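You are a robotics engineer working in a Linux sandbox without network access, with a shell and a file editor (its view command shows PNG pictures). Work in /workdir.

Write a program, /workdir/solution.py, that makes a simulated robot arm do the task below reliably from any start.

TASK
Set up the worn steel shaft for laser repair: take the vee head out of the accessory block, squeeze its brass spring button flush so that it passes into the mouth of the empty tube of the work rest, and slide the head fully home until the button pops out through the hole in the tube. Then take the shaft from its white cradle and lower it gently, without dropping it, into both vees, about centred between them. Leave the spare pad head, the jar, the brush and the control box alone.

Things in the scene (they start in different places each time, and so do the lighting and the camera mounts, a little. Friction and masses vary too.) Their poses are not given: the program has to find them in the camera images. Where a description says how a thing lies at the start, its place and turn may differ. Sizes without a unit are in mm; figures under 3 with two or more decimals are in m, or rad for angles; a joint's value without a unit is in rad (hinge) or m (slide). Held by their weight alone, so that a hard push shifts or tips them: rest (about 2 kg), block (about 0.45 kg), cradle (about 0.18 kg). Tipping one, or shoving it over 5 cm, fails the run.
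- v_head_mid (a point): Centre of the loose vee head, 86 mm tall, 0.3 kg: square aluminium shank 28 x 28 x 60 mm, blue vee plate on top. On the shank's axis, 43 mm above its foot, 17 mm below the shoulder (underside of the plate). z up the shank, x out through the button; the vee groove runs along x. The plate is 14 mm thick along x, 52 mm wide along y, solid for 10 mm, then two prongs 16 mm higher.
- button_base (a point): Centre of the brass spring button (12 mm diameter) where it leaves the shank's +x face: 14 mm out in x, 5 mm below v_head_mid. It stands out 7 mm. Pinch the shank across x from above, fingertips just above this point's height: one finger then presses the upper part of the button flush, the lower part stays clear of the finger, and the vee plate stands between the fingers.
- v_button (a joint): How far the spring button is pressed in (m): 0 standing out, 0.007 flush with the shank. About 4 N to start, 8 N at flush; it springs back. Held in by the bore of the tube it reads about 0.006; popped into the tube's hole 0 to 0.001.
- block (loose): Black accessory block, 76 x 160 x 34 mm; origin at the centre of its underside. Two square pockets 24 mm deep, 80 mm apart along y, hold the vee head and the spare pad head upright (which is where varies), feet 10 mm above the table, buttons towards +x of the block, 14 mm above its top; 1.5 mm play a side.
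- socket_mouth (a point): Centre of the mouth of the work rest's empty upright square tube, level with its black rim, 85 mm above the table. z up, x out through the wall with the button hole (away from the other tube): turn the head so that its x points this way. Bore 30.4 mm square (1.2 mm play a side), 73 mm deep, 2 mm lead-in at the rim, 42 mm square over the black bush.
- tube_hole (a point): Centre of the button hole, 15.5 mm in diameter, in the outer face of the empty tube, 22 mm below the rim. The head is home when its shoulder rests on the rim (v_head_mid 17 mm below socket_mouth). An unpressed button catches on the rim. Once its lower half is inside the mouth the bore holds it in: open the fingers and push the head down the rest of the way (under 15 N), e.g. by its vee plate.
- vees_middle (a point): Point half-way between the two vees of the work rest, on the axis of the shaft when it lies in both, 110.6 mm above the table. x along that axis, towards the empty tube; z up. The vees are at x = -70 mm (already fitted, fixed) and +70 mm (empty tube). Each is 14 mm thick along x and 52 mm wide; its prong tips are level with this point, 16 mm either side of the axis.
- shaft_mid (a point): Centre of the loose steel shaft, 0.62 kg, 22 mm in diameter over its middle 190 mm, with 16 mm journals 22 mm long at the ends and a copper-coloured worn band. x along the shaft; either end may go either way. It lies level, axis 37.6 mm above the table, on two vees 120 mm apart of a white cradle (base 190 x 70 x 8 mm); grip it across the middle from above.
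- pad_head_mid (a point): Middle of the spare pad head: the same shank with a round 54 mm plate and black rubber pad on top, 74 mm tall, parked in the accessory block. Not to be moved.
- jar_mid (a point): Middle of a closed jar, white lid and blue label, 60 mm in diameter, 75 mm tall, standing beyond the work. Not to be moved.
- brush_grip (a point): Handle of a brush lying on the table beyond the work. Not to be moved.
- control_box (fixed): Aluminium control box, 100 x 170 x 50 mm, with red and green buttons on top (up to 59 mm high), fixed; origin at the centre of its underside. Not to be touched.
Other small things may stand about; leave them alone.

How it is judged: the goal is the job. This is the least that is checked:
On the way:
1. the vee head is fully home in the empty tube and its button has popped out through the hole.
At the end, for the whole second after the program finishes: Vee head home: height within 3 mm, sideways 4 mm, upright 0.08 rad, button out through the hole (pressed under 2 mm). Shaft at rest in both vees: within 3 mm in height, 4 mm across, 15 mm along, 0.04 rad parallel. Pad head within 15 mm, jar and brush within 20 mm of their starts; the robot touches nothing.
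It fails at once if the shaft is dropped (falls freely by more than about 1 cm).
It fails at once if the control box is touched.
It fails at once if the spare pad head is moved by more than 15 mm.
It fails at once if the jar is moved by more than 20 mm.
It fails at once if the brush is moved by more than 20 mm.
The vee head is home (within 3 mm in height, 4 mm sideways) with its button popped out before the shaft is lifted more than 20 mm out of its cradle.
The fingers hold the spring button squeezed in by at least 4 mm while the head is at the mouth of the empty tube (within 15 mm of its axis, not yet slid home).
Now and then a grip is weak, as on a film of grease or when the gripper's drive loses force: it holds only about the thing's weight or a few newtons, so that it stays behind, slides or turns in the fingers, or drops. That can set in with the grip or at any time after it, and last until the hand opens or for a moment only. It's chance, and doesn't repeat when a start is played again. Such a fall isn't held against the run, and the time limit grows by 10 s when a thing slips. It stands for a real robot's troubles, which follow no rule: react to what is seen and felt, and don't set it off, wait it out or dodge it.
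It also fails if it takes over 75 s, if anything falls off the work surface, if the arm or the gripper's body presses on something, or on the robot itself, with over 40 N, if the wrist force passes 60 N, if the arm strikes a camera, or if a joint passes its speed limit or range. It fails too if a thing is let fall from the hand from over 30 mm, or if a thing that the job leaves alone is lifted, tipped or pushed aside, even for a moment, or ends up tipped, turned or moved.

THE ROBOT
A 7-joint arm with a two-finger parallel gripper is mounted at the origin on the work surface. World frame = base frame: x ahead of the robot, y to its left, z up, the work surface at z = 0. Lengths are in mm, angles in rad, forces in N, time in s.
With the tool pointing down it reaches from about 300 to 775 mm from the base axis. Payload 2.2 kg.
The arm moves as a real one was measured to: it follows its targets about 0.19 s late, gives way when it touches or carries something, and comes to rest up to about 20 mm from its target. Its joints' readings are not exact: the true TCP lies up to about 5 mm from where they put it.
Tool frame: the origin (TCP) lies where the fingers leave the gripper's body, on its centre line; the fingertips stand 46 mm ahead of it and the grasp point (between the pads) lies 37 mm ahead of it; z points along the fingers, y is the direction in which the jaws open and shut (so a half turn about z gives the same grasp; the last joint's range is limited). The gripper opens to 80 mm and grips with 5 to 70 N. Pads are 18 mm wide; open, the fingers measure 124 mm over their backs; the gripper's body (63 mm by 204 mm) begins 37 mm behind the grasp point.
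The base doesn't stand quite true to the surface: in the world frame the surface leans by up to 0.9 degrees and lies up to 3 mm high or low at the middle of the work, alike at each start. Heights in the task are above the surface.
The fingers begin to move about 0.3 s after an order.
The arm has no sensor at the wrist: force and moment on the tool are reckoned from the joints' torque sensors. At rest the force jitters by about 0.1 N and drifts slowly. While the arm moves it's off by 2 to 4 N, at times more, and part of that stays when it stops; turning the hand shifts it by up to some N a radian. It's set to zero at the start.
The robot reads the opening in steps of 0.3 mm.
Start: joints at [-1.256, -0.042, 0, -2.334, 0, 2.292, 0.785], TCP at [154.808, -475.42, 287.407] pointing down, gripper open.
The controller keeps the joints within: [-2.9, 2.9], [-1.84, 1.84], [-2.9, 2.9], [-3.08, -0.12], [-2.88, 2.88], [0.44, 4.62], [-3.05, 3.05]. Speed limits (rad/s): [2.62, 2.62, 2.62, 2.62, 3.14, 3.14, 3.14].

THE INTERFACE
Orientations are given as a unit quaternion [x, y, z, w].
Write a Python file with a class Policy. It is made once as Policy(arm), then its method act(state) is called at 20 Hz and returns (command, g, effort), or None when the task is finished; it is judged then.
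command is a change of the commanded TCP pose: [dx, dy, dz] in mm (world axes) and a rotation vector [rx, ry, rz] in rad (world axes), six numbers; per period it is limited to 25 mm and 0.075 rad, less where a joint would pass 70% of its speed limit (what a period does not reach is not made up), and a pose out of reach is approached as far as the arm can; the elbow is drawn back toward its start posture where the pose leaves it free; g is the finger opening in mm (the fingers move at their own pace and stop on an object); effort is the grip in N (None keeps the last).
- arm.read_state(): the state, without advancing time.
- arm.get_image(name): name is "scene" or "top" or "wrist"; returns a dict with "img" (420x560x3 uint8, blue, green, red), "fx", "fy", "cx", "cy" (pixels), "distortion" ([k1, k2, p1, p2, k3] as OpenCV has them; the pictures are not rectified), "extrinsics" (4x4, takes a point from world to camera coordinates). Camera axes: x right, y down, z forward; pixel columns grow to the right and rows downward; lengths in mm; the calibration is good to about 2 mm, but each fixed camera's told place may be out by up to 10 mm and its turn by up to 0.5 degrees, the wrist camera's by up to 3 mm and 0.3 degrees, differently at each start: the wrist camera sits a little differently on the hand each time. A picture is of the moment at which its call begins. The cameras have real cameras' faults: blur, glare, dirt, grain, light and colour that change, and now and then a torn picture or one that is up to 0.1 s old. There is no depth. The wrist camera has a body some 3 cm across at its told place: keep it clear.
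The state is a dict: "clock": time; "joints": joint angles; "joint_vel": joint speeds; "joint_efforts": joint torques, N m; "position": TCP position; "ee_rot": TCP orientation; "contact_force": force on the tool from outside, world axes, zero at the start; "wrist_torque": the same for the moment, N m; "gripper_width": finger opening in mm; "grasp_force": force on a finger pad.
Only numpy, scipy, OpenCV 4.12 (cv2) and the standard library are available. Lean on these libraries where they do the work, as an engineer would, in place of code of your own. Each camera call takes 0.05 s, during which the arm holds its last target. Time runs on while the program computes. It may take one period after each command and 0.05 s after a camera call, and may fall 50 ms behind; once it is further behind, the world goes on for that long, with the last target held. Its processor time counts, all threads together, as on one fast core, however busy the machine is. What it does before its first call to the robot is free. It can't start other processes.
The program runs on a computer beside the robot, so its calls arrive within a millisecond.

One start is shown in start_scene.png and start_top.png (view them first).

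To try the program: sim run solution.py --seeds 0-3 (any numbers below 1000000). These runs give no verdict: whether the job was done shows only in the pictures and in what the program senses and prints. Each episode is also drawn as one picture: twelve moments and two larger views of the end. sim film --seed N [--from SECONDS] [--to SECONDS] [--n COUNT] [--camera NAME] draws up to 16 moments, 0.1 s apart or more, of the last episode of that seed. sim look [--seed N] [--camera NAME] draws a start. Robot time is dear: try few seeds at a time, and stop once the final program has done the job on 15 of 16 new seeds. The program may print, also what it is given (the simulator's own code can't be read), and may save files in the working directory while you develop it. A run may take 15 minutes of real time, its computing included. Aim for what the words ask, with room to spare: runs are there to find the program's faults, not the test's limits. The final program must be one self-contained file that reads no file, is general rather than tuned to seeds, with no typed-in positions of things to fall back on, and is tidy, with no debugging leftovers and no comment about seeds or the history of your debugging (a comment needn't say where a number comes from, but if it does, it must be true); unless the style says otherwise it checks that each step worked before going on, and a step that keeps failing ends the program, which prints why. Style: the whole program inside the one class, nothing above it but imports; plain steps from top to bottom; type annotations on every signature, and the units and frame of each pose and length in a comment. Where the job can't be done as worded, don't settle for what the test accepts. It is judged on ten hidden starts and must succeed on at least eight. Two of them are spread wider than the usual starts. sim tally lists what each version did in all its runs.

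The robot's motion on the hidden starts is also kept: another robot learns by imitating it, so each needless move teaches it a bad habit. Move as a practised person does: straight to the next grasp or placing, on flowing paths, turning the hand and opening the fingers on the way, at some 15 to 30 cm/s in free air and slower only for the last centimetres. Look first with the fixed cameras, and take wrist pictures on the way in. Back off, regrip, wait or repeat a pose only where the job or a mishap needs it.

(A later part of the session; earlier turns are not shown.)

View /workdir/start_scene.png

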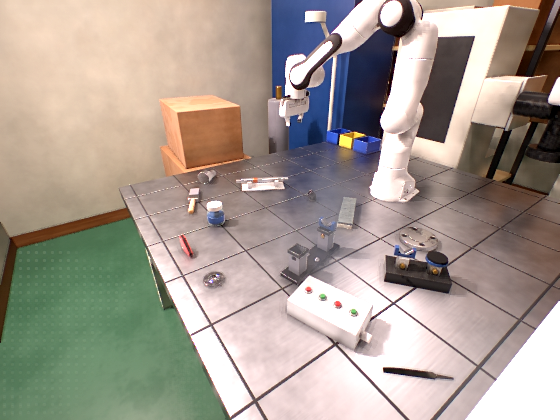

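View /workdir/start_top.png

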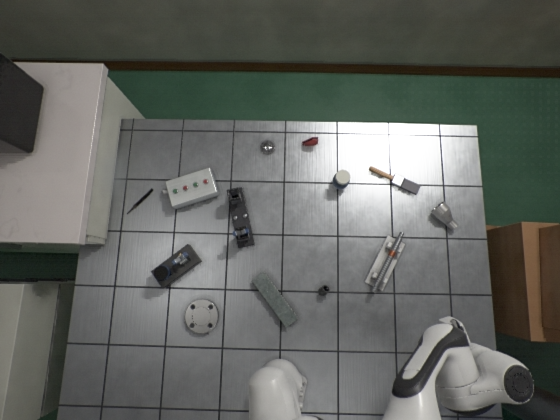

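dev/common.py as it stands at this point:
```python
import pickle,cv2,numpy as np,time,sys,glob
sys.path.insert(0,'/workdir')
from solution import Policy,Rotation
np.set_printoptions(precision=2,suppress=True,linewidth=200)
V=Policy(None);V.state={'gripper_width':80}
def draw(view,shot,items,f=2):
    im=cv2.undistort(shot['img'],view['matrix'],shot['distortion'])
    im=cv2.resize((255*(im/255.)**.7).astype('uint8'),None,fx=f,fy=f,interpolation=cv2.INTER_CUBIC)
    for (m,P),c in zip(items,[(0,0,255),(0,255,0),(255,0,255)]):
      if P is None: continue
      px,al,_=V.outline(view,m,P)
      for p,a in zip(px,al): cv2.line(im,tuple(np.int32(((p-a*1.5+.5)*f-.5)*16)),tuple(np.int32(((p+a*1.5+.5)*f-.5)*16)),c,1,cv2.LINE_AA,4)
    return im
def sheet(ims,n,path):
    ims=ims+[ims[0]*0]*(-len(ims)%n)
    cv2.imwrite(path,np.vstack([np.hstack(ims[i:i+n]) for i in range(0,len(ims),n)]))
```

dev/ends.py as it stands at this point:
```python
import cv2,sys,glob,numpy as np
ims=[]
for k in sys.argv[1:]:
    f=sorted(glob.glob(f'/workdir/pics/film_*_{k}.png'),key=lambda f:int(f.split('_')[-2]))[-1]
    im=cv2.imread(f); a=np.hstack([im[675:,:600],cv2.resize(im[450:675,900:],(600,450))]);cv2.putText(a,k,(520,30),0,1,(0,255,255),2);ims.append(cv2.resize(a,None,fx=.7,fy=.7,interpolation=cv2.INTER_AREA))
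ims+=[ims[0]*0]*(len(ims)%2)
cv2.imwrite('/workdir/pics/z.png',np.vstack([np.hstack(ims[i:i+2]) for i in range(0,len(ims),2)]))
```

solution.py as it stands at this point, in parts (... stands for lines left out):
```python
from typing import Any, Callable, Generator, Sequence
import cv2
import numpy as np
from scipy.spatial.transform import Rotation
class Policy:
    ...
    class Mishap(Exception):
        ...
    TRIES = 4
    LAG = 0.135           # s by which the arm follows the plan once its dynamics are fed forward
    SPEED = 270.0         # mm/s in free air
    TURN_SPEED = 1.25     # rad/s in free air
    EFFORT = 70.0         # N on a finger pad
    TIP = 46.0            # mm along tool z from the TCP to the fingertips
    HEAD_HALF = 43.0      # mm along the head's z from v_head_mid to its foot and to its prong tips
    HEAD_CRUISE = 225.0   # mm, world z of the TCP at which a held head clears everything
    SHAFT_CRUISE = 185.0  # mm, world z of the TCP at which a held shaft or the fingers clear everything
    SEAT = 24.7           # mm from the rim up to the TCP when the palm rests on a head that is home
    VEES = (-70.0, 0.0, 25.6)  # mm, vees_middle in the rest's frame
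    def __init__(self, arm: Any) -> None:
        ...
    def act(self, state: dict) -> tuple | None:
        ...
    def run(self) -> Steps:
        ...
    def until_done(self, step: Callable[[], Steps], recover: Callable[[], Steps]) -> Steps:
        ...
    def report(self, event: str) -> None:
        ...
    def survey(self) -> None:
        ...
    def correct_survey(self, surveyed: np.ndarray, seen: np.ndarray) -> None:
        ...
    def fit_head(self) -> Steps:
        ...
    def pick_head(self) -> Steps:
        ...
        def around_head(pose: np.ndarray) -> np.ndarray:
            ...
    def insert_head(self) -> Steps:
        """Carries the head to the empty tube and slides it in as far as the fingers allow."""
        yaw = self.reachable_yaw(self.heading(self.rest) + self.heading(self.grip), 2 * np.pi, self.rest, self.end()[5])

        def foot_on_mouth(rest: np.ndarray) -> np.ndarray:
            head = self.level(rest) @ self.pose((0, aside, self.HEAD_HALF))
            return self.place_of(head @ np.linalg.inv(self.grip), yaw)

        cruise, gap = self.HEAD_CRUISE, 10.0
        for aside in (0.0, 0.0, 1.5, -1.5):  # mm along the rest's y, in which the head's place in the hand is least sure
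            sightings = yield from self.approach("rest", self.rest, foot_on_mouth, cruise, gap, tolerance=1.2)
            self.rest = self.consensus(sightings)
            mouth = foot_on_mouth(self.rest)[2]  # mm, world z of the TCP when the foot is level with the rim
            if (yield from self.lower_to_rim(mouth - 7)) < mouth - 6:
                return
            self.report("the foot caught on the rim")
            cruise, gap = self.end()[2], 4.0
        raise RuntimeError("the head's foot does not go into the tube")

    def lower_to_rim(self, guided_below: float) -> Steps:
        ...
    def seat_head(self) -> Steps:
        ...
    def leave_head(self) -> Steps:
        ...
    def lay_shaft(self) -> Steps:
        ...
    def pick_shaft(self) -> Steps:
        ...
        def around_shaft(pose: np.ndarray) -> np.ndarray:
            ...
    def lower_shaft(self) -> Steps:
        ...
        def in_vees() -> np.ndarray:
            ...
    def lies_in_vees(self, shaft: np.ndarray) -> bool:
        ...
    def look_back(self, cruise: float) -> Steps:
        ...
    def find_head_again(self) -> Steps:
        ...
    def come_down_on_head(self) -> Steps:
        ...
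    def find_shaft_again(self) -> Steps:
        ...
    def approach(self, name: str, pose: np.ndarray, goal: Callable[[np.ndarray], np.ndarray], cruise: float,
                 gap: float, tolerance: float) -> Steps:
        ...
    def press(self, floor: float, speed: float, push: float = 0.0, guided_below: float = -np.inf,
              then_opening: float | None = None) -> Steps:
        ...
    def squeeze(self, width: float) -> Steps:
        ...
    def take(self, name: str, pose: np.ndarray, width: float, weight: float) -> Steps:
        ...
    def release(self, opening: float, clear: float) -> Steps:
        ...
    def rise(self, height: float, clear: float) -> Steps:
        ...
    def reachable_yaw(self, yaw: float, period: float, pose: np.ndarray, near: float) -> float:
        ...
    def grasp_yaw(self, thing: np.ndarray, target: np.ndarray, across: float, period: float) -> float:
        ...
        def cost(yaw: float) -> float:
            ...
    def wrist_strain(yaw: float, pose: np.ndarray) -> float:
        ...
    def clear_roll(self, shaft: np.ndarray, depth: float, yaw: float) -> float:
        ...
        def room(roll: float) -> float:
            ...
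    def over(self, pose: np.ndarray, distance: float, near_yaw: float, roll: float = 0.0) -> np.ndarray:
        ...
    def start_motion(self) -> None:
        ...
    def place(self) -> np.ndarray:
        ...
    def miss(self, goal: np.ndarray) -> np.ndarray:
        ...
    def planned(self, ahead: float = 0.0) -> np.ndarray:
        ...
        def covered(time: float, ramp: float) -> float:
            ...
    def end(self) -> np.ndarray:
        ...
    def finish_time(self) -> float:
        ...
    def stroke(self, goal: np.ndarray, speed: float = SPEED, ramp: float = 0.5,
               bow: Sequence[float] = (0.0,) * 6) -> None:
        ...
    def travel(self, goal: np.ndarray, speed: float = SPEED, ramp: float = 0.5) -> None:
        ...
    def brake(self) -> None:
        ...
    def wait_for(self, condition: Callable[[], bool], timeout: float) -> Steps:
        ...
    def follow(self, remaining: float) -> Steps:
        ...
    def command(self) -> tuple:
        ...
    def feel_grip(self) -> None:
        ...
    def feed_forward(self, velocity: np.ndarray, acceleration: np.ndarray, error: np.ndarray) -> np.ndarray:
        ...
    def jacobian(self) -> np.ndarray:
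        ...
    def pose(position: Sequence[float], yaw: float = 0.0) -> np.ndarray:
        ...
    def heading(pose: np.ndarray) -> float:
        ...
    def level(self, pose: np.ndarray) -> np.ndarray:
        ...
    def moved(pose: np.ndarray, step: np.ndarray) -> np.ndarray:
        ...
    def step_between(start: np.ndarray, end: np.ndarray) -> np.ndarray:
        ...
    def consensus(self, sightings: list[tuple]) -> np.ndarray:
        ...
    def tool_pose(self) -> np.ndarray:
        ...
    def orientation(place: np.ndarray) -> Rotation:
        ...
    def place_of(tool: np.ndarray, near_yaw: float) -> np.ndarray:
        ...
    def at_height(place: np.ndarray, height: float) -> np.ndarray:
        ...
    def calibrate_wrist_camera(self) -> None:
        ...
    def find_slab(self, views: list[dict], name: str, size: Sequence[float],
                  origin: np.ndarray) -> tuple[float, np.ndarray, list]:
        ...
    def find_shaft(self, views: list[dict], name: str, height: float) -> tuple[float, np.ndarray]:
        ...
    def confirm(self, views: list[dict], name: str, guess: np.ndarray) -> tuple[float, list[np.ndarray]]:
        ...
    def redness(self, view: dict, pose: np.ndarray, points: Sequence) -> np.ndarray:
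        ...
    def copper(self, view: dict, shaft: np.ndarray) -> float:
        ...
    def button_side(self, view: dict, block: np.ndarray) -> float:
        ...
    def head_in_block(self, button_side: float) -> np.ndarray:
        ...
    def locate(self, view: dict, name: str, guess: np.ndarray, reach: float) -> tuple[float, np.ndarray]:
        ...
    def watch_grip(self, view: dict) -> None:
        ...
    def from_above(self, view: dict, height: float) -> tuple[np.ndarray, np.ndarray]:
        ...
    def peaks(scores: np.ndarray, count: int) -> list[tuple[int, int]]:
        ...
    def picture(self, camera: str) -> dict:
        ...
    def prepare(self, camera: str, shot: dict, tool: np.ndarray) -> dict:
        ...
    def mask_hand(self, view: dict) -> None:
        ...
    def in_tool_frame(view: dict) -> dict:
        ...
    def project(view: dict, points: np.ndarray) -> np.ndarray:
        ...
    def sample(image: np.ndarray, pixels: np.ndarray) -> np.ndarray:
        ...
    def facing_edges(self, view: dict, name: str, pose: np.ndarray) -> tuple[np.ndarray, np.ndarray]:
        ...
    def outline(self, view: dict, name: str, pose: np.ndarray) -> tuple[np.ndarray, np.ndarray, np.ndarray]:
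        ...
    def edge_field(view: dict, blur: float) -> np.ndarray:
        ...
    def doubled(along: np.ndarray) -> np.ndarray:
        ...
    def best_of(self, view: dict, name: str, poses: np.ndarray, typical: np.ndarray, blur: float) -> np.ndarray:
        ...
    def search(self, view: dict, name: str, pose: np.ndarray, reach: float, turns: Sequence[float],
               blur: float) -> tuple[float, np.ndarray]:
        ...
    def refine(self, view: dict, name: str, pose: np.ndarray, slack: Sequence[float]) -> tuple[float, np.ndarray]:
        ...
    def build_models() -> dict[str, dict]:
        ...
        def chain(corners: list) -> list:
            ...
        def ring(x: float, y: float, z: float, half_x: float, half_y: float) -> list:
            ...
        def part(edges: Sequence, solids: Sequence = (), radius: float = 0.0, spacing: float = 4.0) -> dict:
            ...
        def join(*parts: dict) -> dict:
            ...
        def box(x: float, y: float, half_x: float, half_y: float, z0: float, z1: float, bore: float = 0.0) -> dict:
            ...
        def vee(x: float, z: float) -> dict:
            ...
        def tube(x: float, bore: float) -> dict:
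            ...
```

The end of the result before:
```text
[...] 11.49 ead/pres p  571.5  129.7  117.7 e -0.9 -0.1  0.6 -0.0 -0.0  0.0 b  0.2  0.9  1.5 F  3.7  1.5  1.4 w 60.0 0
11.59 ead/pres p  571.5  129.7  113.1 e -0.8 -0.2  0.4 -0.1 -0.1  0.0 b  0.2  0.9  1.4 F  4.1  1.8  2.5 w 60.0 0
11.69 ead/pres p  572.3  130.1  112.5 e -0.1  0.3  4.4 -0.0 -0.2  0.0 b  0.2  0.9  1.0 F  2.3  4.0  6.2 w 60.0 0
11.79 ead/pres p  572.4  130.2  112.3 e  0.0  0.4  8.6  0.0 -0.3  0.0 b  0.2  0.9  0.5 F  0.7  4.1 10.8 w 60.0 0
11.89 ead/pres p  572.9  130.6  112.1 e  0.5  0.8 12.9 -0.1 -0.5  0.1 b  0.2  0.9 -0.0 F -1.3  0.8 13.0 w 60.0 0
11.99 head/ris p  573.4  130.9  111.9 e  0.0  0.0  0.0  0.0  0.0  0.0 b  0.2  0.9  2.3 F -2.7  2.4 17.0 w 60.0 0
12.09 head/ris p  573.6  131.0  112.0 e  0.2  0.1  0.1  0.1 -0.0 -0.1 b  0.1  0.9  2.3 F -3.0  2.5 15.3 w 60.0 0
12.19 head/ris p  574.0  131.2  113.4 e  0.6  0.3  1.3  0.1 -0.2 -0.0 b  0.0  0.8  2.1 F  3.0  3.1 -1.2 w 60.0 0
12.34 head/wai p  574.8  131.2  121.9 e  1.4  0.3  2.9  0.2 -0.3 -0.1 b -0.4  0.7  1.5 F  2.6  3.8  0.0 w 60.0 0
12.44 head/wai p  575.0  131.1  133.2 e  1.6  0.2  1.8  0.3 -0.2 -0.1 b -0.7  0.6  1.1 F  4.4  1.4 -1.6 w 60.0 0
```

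```bash
cd /workdir && sed -i "s/# mm along the rest's y, in which the head's place in the hand is least sure/# mm along the rest's y, where the grip is least well seen/; s/cruise, gap = self.end()\[2\], 4.0/cruise, gap = self.end()[2], 5.0/" solution.py && awk 'length>120{print FNR": "length}' solution.py; sed -n 57,300p solution.py; grep -niE "seed|debug|todo|open\(" solution.py; md5sum solution.py
```

```text
    # ------------------------------------------------------------------------------------------ the job

    def run(self) -> Steps:
        self.start_motion()
        try:
            self.survey()
            yield from self.until_done(self.fit_head, self.find_head_again)
            yield from self.until_done(self.lay_shaft, self.find_shaft_again)
            print("Done: the head is home and the shaft lies in both vees.")
        except RuntimeError as reason:
            print(f"Stopped: {reason}.")

    def until_done(self, step: Callable[[], Steps], recover: Callable[[], Steps]) -> Steps:
        for attempt in range(self.TRIES):
            try:
                if attempt:
                    yield from recover()
                return (yield from step())
            except self.Mishap as mishap:
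                self.report(str(mishap))
                self.brake()
        raise RuntimeError(f"{step.__name__} failed {self.TRIES} times")

    def report(self, event: str) -> None:
        print(f"{self.state['clock']:.1f} s: {event}.")

    def survey(self) -> None:
        """Finds the block, the rest and the shaft to some 20 mm in the fixed cameras."""
        self.calibrate_wrist_camera()
        for _ in range(self.TRIES):
            views = [self.picture("top"), self.picture("scene")]
            block_origin = self.pose((-40, 0, 28), -np.pi / 2)
            block_score, self.block, block_seen = self.find_slab(views, "block", (160, 76, 25), block_origin)
            rest_score, self.rest, _ = self.find_slab(views, "rest", (220, 60, 12), self.pose((70, 0, 73)))
            shaft_score, self.shaft = self.find_shaft(views, "cradle", 37.6)
            if min(block_score, rest_score, shaft_score) > 0.3:
                self.head = self.head_in_block(sum(map(self.button_side, views, block_seen)))
                self.state = self.arm.read_state()
                return
        raise RuntimeError("the fixed cameras do not show the block, the rest and the shaft")

    def correct_survey(self, surveyed: np.ndarray, seen: np.ndarray) -> None:
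        """Takes the top camera's error, measured once at the block, off the rest and the shaft."""
        if not self.survey_corrected:
            error = self.pose((*(seen - surveyed)[:2, 3], 0))
            self.rest, self.shaft, self.survey_corrected = error @ self.rest, error @ self.shaft, True

    def fit_head(self) -> Steps:
        if self.head_site == "tube":
            yield from self.come_down_on_head()
        else:
            yield from self.pick_head()
            yield from self.insert_head()
        yield from self.seat_head()
        yield from self.leave_head()

    def pick_head(self) -> Steps:
        """Pinches the shank across the button, with the prong tips just clear of the palm, and lifts it."""
        yaw = self.grasp_yaw(self.head, self.rest, np.pi / 2, 2 * np.pi)
        self.opening = 56.0  # mm

        def around_head(pose: np.ndarray) -> np.ndarray:
            return self.over(pose, self.HEAD_HALF - 0.3, yaw)

        sightings = yield from self.approach("block", self.block, around_head, self.HEAD_CRUISE, gap=9.0, tolerance=1.5)
        self.correct_survey(self.block, self.consensus(sightings))
        self.block = self.consensus(sightings)
        self.head = self.head_in_block(sum(self.button_side(view, pose) for view, pose in sightings))
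        height = around_head(self.head)[2]  # mm, world z of the TCP
        if (yield from self.press(height, 30.0, then_opening=0.0)) > height + 3:
            raise self.Mishap("the hand met something above the head")
        yield from self.take("head", self.head, width=28.0, weight=3.0)
        yield from self.rise(self.HEAD_CRUISE, 50.0)

    def insert_head(self) -> Steps:
        """Carries the head to the empty tube and slides it in as far as the fingers allow."""
        yaw = self.reachable_yaw(self.heading(self.rest) + self.heading(self.grip), 2 * np.pi, self.rest, self.end()[5])

        def foot_on_mouth(rest: np.ndarray) -> np.ndarray:
            head = self.level(rest) @ self.pose((0, aside, self.HEAD_HALF))
            return self.place_of(head @ np.linalg.inv(self.grip), yaw)

        cruise, gap = self.HEAD_CRUISE, 10.0
        for aside in (0.0, 0.0, 1.5, -1.5):  # mm along the rest's y, where the grip is least well seen
            sightings = yield from self.approach("rest", self.rest, foot_on_mouth, cruise, gap, tolerance=1.2)
            self.rest = self.consensus(sightings)
            mouth = foot_on_mouth(self.rest)[2]  # mm, world z of the TCP when the foot is level with the rim
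            if (yield from self.lower_to_rim(mouth - 7)) < mouth - 6:
                return
            self.report("the foot caught on the rim")
            cruise, gap = self.end()[2], 5.0
        raise RuntimeError("the head's foot does not go into the tube")

    def lower_to_rim(self, guided_below: float) -> Steps:
        """Lowers the squeezed head until the fingertips all but touch the rim; returns the TCP's world z.

        Fingers left pressing on the rim or on the button would drag the rest along as they open.
        """
        floor = self.rest[2, 3] + self.TIP + 2.0  # mm, world z of the TCP
        reached = yield from self.press(floor, 35.0, push=8.0, guided_below=guided_below, then_opening=60.0)
        if self.touched:
            self.stroke(self.end() + (0, 0, 3, 0, 0, 0), ramp=0.1)
            yield from self.follow(0.0)
        return reached

    def seat_head(self) -> Steps:
        """Lets go and pushes the head home with the palm. One that stands on its button is squeezed again."""
        seat = self.rest[2, 3] + self.SEAT  # mm, world z of the TCP
        for _ in range(self.TRIES):
            button_inside = self.place()[2] < self.rest[2, 3] + self.TIP + 8
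            yield from self.release(60.0, 40.0)
            reached = yield from self.press(seat - 22, 45.0, push=16.0 if button_inside else 0.0, guided_below=np.inf)
            if abs(reached - seat) < 3.5:
                return
            if reached < seat:
                raise self.Mishap("there is no head in the tube")
            self.report(f"the head stands {reached - seat:.0f} mm proud, squeezing its button again")
            yield from self.squeeze(28.0)
            yield from self.lower_to_rim(np.inf)
        raise RuntimeError("the head does not go home")

    def leave_head(self) -> Steps:
        """Draws the hand up off the head, and notes where the rest stands if it has been shifted."""
        yield from self.rise(self.SHAFT_CRUISE + 15, 8.0)
        score, seen = self.locate(self.picture("wrist"), "fitted rest", self.rest, 12.0)
        if score > 0.35 and np.linalg.norm(seen[:2, 3] - self.rest[:2, 3]) > 2.5:
            self.rest = self.pose((*seen[:2, 3], self.rest[2, 3]), self.heading(seen))
        yield from self.wait_for(lambda: self.planned()[2] > self.rest[2, 3] + 70, 1.0)

    def lay_shaft(self) -> Steps:
        if self.shaft_site == "vees" and self.lies_in_vees(self.shaft):
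            return
        yield from self.pick_shaft()
        yield from self.lower_shaft()
        yield from self.release(50.0, 30.0)
        yield from self.rise(self.SHAFT_CRUISE + 15, 40.0)
        yield from self.follow(0.0)
        for _ in range(self.TRIES):
            score, seen = self.locate(self.picture("wrist"), "shaft", self.shaft, 6.0)
            if score > 0.35 and self.lies_in_vees(seen):
                return
            yield self.command()
        raise self.Mishap("the shaft is not seen lying in both vees")

    def pick_shaft(self) -> Steps:
        """Grips the shaft across its middle, deep in the pads where the table allows, and lifts it."""
        yaw = self.grasp_yaw(self.shaft, self.rest, 0.0, np.pi)
        depth = 38.0 if self.shaft_site == "table" else 34.0  # mm along tool z from the TCP to the shaft's axis
        roll = self.clear_roll(self.shaft, depth, yaw)
        self.opening = 50.0  # mm

        def around_shaft(pose: np.ndarray) -> np.ndarray:
            return self.over(pose, depth, yaw, roll)

        name = "cradle" if self.shaft_site == "cradle" else "shaft"
        cruise = self.SHAFT_CRUISE + 15
        sightings = yield from self.approach(name, self.shaft, around_shaft, cruise, gap=24.0, tolerance=2.0)
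        self.shaft = self.consensus(sightings)
        height = around_shaft(self.shaft)[2]  # mm, world z of the TCP
        if (yield from self.press(height, 60.0, then_opening=0.0)) > height + 4:
            raise self.Mishap("the hand met something beside the shaft")
        yield from self.take("shaft", self.shaft, width=22.0, weight=6.1)
        yield from self.rise(max(self.SHAFT_CRUISE, height + 15), self.SHAFT_CRUISE - 45 - height)

    def lower_shaft(self) -> Steps:
        """Carries the shaft over the vees and sets it down until they bear it."""
        turn = self.heading(self.grip)
        yaw = self.reachable_yaw(self.heading(self.rest), np.pi, self.rest, self.end()[5])
        self.shaft = self.level(self.rest) @ self.pose(self.VEES, yaw - turn - self.heading(self.rest))

        def in_vees() -> np.ndarray:
            return self.place_of(self.shaft @ np.linalg.inv(self.grip), yaw)

        self.travel(self.at_height(in_vees(), self.SHAFT_CRUISE), 240.0, 0.6)
        yield from self.follow(0.45)
        for _ in range(self.TRIES):
            self.watch_grip(self.picture("wrist"))
            self.stroke(in_vees() + (0, 0, 8, 0, 0, 0), 90.0, 0.4)
            yield from self.follow(0.3)
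            self.watch_grip(self.picture("wrist"))
            self.stroke(self.at_height(in_vees(), self.end()[2]), ramp=0.2)
            reached = yield from self.press(in_vees()[2] - 10, 20.0)
            if self.touched and -3.5 < reached - in_vees()[2] < 8:  # it lands early if it has slid down the pads
                return
            self.report(f"the shaft stopped {reached - in_vees()[2]:.0f} mm above its place")
            yield from self.rise(max(reached, in_vees()[2]) + 15, 12.0)
        raise RuntimeError("the shaft does not settle into the vees")

    def lies_in_vees(self, shaft: np.ndarray) -> bool:
        relative = np.linalg.inv(self.level(self.rest) @ self.pose(self.VEES)) @ shaft
        limits = (11, 3.5, 3)  # mm along, across and above the vees
        return bool((abs(relative[:3, 3]) < limits).all() and abs(relative[1, 0]) < 0.035)

    # ----------------------------------------------------------------------------------- after a mishap

    def look_back(self, cruise: float) -> Steps:
        """Opens the hand, goes back over the spot of the mishap at world z `cruise`, and returns a view."""
        spot = self.firm_place if self.holding else self.end()
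        self.holding, self.load, self.opening = "", 0.0, 70.0
        if self.planned()[2] < self.SHAFT_CRUISE - 5:
            yield from self.follow(0.0)
            yield from self.release(56.0, 40.0)
            yield from self.rise(cruise, self.SHAFT_CRUISE - 20 - self.planned()[2])
        self.stroke(np.r_[spot[:2], cruise, 0, 0, self.end()[5]])
        yield from self.follow(-self.LAG)
        return self.picture("wrist")

    def find_head_again(self) -> Steps:
        view = yield from self.look_back(self.HEAD_CRUISE)
        on_button, home = (self.rest @ self.pose((0, 0, z)) for z in (11, -17))  # mm above the rim
        sites = (("block", self.block), ("tube", on_button), ("tube", home))
        fits = [(*self.locate(view, "head", guess, 12.0), site) for site, guess in sites]
        score, self.head, self.head_site = max(fits, key=lambda fit: fit[0])
        if score < 0.35:
            raise RuntimeError("the head is neither in the block nor in the tube")
        if self.head_site == "block":
            self.head = self.head_in_block(self.button_side(view, self.head))

    def come_down_on_head(self) -> Steps:
        """Brings the open hand down around a head that stands in the tube."""
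        self.opening = 60.0
        goal = self.over(self.rest, self.head[2, 3] - self.rest[2, 3] + self.HEAD_HALF + 10, self.end()[5])
        self.stroke(self.at_height(goal, self.end()[2]), ramp=0.3)
        yield from self.follow(0.3)
        self.stroke(goal, 130.0, 0.4)
        yield from self.follow(0.15)

    def find_shaft_again(self) -> Steps:
        sites = (("cradle", "cradle", 37.6), ("table", "shaft", 11.0),  # site, model, world z of the axis in mm
                 ("vees", "shaft", self.rest[2, 3] + self.VEES[2]))
        view = yield from self.look_back(self.HEAD_CRUISE)
        fits = []
        for site, name, height in sites:
            score, pose = self.locate(view, name, self.find_shaft([view], name, height)[1], 6.0)
            fits.append((score + self.copper(view, pose), pose, site))
        score, self.shaft, self.shaft_site = max(fits, key=lambda fit: fit[0])
        if score < 0.55:
            views = [self.picture("top"), self.picture("scene")]
            fits = [(*self.find_shaft(views, name, height), site) for site, name, height in sites[:2]]
            score, self.shaft, self.shaft_site = max(fits, key=lambda fit: fit[0])
        self.state = self.arm.read_state()

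    # ------------------------------------------------------------------------------------------- skills

c6bbacfbcc6c28cac1b3df7921505bc1  solution.py
```

```bash
cd /workdir && export OMP_NUM_THREADS=1 OPENBLAS_NUM_THREADS=1; cat > dev/btn.py <<'E'
from common import *
for k in sys.argv[1:]:
    log,shots,looks=load(k);out=[]
    for i,n,g,r,s,h in looks:
        if n=='block' and s>.38:
            t,c,shot,tool,sh=shots[i];V.camera_shift=sh;out.append(V.button_side(V.prepare(c,shot,tool),r))
    print(k,np.array(out[:12]))
E
python3 dev/btn.py 8 9 10 11 12 13 14 16 17 18
```

```bash
cd /workdir && sim run solution.py --seeds 200-203 | grep -v drawn
```

```text
8 [-0.08 -0.16 -0.2  -0.23 -0.23 -0.23 -0.24 -0.23 -0.22]
9 [-0.09 -0.19 -0.24 -0.25 -0.27 -0.27 -0.26 -0.27 -0.28 -0.27]
10 [-0.14 -0.17 -0.17 -0.16 -0.16 -0.15 -0.15 -0.11 -0.08 -0.    0.    0.  ]
11 [-0.06 -0.06 -0.07 -0.08 -0.08 -0.08 -0.08 -0.06 -0.05 -0.04 -0.13 -0.04]
12 [0.07 0.14 0.2  0.2  0.23 0.2  0.21 0.24 0.18 0.18]
13 [-0.16 -0.23 -0.24 -0.23 -0.23 -0.25 -0.25 -0.28 -0.29 -0.25]
14 [0.2  0.18 0.19 0.12 0.07 0.08 0.18 0.12 0.   0.   0.18 0.19]
16 [0.09 0.16 0.23 0.25 0.24 0.23 0.27 0.33 0.23 0.17 0.13 0.11]
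17 [-0.08 -0.21 -0.25 -0.24 -0.25 -0.24 -0.23 -0.2  -0.22]
18 [ 0.   -0.07 -0.12 -0.11 -0.12 -0.1  -0.07 -0.08 -0.06 -0.09]
```

```text
seed 200: ran (23.8 s, 0.25 s of it while the program computed)
  peaks (forces smoothed over 0.04 s; joint_speed as a share of its limit): {'wrist_N': 16.57, 'joint_speed': 0.26}
  printed:
    Done: the head is home and the shaft lies in both vees.
seed 201: ran (22.56 s, 0.56 s of it while the program computed)
  peaks (forces smoothed over 0.04 s; joint_speed as a share of its limit): {'wrist_N': 17.88, 'joint_speed': 0.48}
  printed:
    Done: the head is home and the shaft lies in both vees.
seed 202: ran (19.75 s, 0.3 s of it while the program computed)
  peaks (forces smoothed over 0.04 s; joint_speed as a share of its limit): {'wrist_N': 16.61, 'joint_speed': 0.32}
  printed:
    Done: the head is home and the shaft lies in both vees.
seed 203: ran (22.74 s, 0.39 s of it while the program computed)
  peaks (forces smoothed over 0.04 s; joint_speed as a share of its limit): {'wrist_N': 18.16, 'joint_speed': 0.45}
  printed:
    Done: the head is home and the shaft lies in both vees.
4 run
```

```bash
cd /workdir && sim run solution.py --seeds 204-209 | grep -v drawn
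```

```text
seed 204: ran (22.92 s, 0.57 s of it while the program computed)
  peaks (forces smoothed over 0.04 s; joint_speed as a share of its limit): {'wrist_N': 16.48, 'joint_speed': 0.35}
  printed:
    Done: the head is home and the shaft lies in both vees.
seed 205: ran (22.72 s, 0.52 s of it while the program computed)
  peaks (forces smoothed over 0.04 s; joint_speed as a share of its limit): {'wrist_N': 14.64, 'joint_speed': 0.49}
  printed:
    Done: the head is home and the shaft lies in both vees.
seed 206: ran (21.55 s, 0.5 s of it while the program computed)
  peaks (forces smoothed over 0.04 s; joint_speed as a share of its limit): {'wrist_N': 18.4, 'joint_speed': 0.3}
  printed:
    Done: the head is home and the shaft lies in both vees.
seed 207: ran (20.02 s, 0.47 s of it while the program computed)
  peaks (forces smoothed over 0.04 s; joint_speed as a share of its limit): {'wrist_N': 16.27, 'joint_speed': 0.41}
  printed:
    Done: the head is home and the shaft lies in both vees.
seed 208: ran (21.08 s, 0.28 s of it while the program computed)
  peaks (forces smoothed over 0.04 s; joint_speed as a share of its limit): {'wrist_N': 17.05, 'joint_speed': 0.31}
  printed:
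    Done: the head is home and the shaft lies in both vees.
seed 209: ran (21.19 s, 0.24 s of it while the program computed)
  peaks (forces smoothed over 0.04 s; joint_speed as a share of its limit): {'wrist_N': 16.69, 'joint_speed': 0.28}
  printed:
    Done: the head is home and the shaft lies in both vees.
6 run
```

```bash
cd /workdir && sim run solution.py --seeds 210-215 | grep -v drawn; python3 dev/ends.py 200 201 202 203 204 205 206 207; cp pics/z.png pics/z1.png; python3 dev/ends.py 208 209 210 211 212 213 214 215; sim tally; md5sum solution.py
```

View /workdir/pics/z1.png

View /workdir/pics/z.png

```text
seed 210: ran (20.83 s, 0.38 s of it while the program computed)
  peaks (forces smoothed over 0.04 s; joint_speed as a share of its limit): {'wrist_N': 16.56, 'joint_speed': 0.34}
  printed:
    Done: the head is home and the shaft lies in both vees.
seed 211: ran (23.7 s, 0.5 s of it while the program computed)
  peaks (forces smoothed over 0.04 s; joint_speed as a share of its limit): {'wrist_N': 19.88, 'joint_speed': 0.33}
  printed:
    Done: the head is home and the shaft lies in both vees.
seed 212: ran (20.6 s, 0.3 s of it while the program computed)
  peaks (forces smoothed over 0.04 s; joint_speed as a share of its limit): {'wrist_N': 15.88, 'joint_speed': 0.26}
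  printed:
    Done: the head is home and the shaft lies in both vees.
seed 213: ran (21.59 s, 0.39 s of it while the program computed)
  peaks (forces smoothed over 0.04 s; joint_speed as a share of its limit): {'wrist_N': 17.32, 'joint_speed': 0.47}
  printed:
    Done: the head is home and the shaft lies in both vees.
seed 214: ran (21.85 s, 0.4 s of it while the program computed)
  peaks (forces smoothed over 0.04 s; joint_speed as a share of its limit): {'wrist_N': 17.35, 'joint_speed': 0.29}
  printed:
    Done: the head is home and the shaft lies in both vees.
seed 215: ran (22.46 s, 0.26 s of it while the program computed)
  peaks (forces smoothed over 0.04 s; joint_speed as a share of its limit): {'wrist_N': 16.46, 'joint_speed': 0.32}
  printed:
    Done: the head is home and the shaft lies in both vees.
6 run
versions 1-4: 25 runs
version 5, dev/logged.py: 4 runs, on seeds 7-10; peak wrist force 17 N, highest fall 3 mm, largest shift of a thing to be left alone 1 mm
version 6, dev/faulty.py: 1 runs, on seeds 1; peak wrist force 16 N, highest fall 0 mm, largest shift of a thing to be left alone 1 mm
version 7, dev/faulty.py: 1 runs, on seeds 20; peak wrist force 25 N, highest fall 0 mm, largest shift of a thing to be left alone 2 mm
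version 8, dev/faulty.py: 1 runs, on seeds 21; peak wrist force 15 N, highest fall 26 mm, largest shift of a thing to be left alone 2 mm
version 9, dev/faulty.py: 1 runs, on seeds 20; peak wrist force 16 N, highest fall 3 mm, largest shift of a thing to be left alone 2 mm
version 10, dev/faulty.py: 1 runs, on seeds 22; peak wrist force 5 N, highest fall 111 mm, largest shift of a thing to be left alone 0 mm
version 11, dev/faulty.py: 1 runs, on seeds 23; peak wrist force 15 N, highest fall 90 mm, largest shift of a thing to be left alone 1 mm
version 12, solution.py: 8 runs, on seeds 100-107; peak wrist force 17 N, highest fall 6 mm, largest shift of a thing to be left alone 2 mm
version 13, dev/logged.py: 1 runs, on seeds 107; peak wrist force 15 N, highest fall 6 mm, largest shift of a thing to be left alone 1 mm
version 14, dev/faulty.py: 1 runs, on seeds 107; peak wrist force 17 N, highest fall 6 mm, largest shift of a thing to be left alone 2 mm
version 15, dev/faulty.py: 1 runs, on seeds 107; peak wrist force 16 N, highest fall 6 mm, largest shift of a thing to be left alone 1 mm
version 16, solution.py as it stands: 16 runs, on seeds 200-215; peak wrist force 20 N, highest fall 5 mm, largest shift of a thing to be left alone 2 mm
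c6bbacfbcc6c28cac1b3df7921505bc1  solution.py
```

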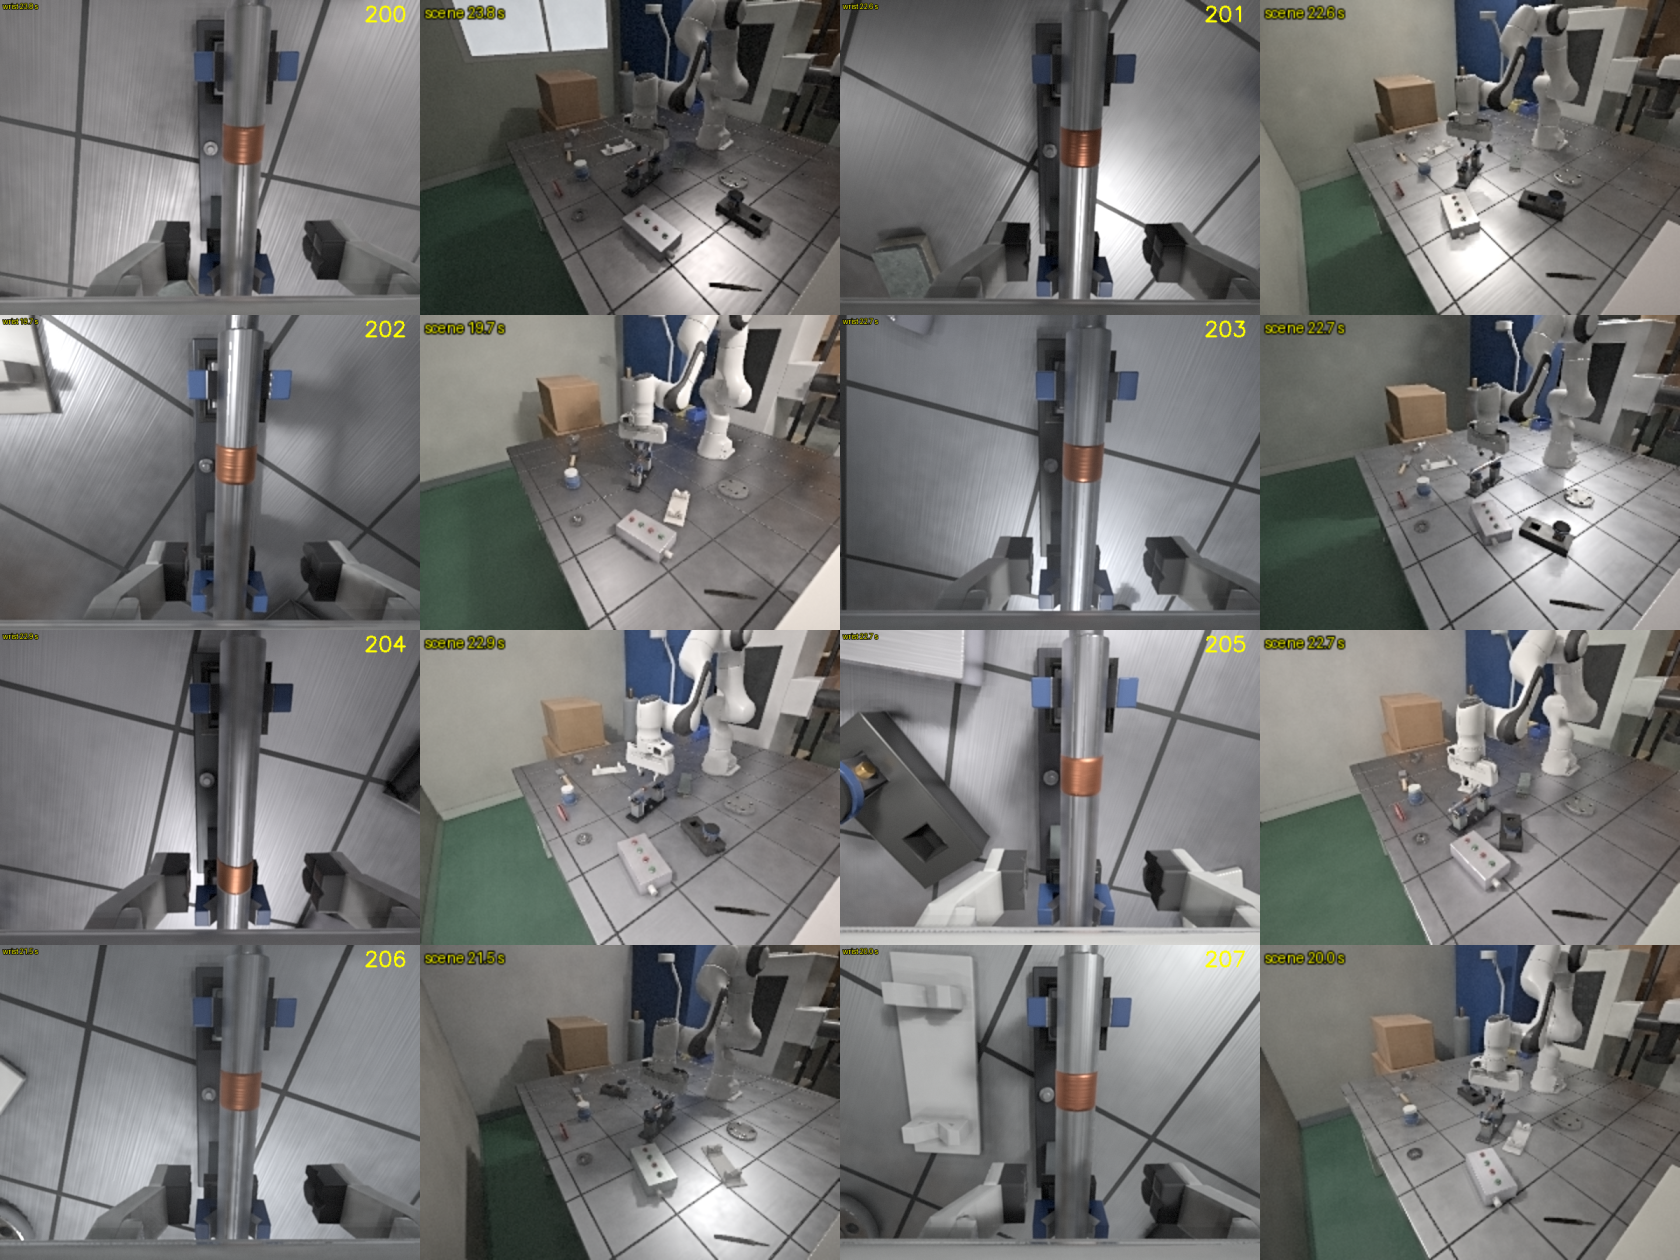

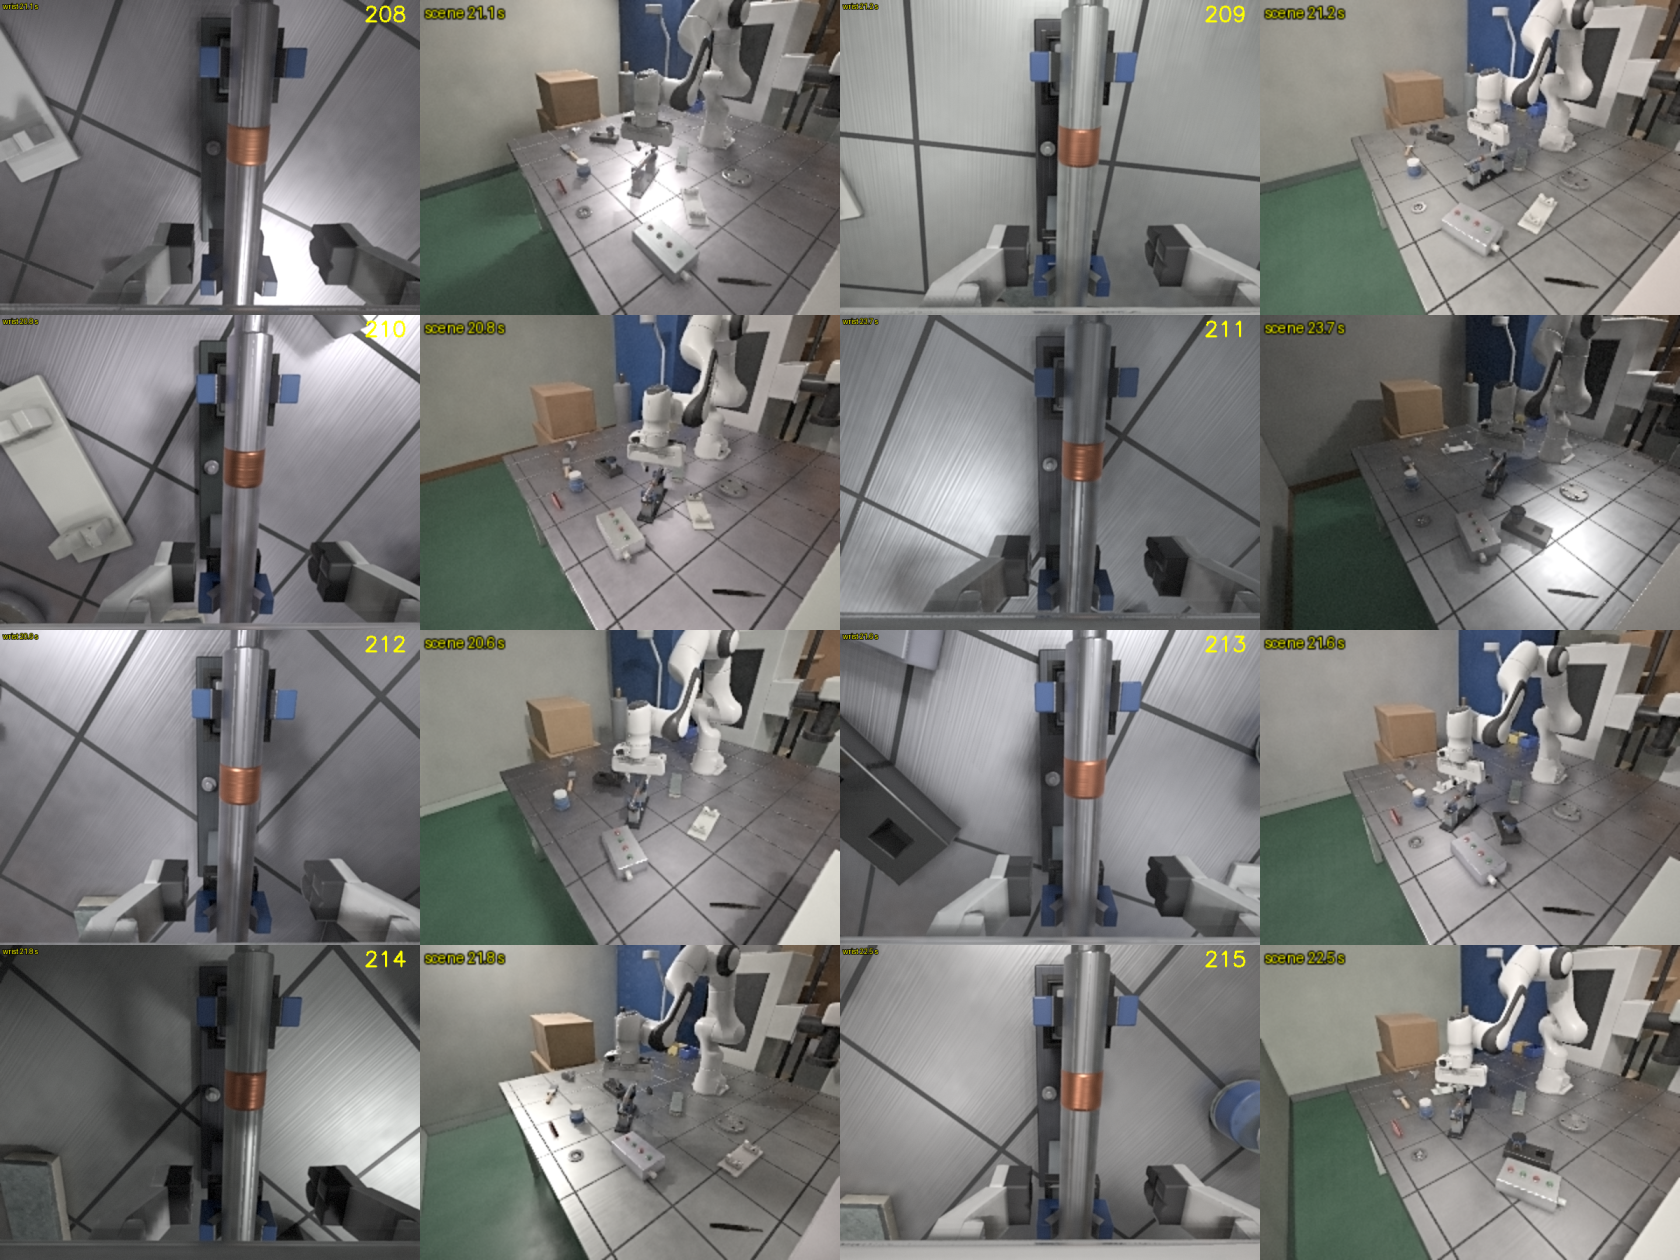

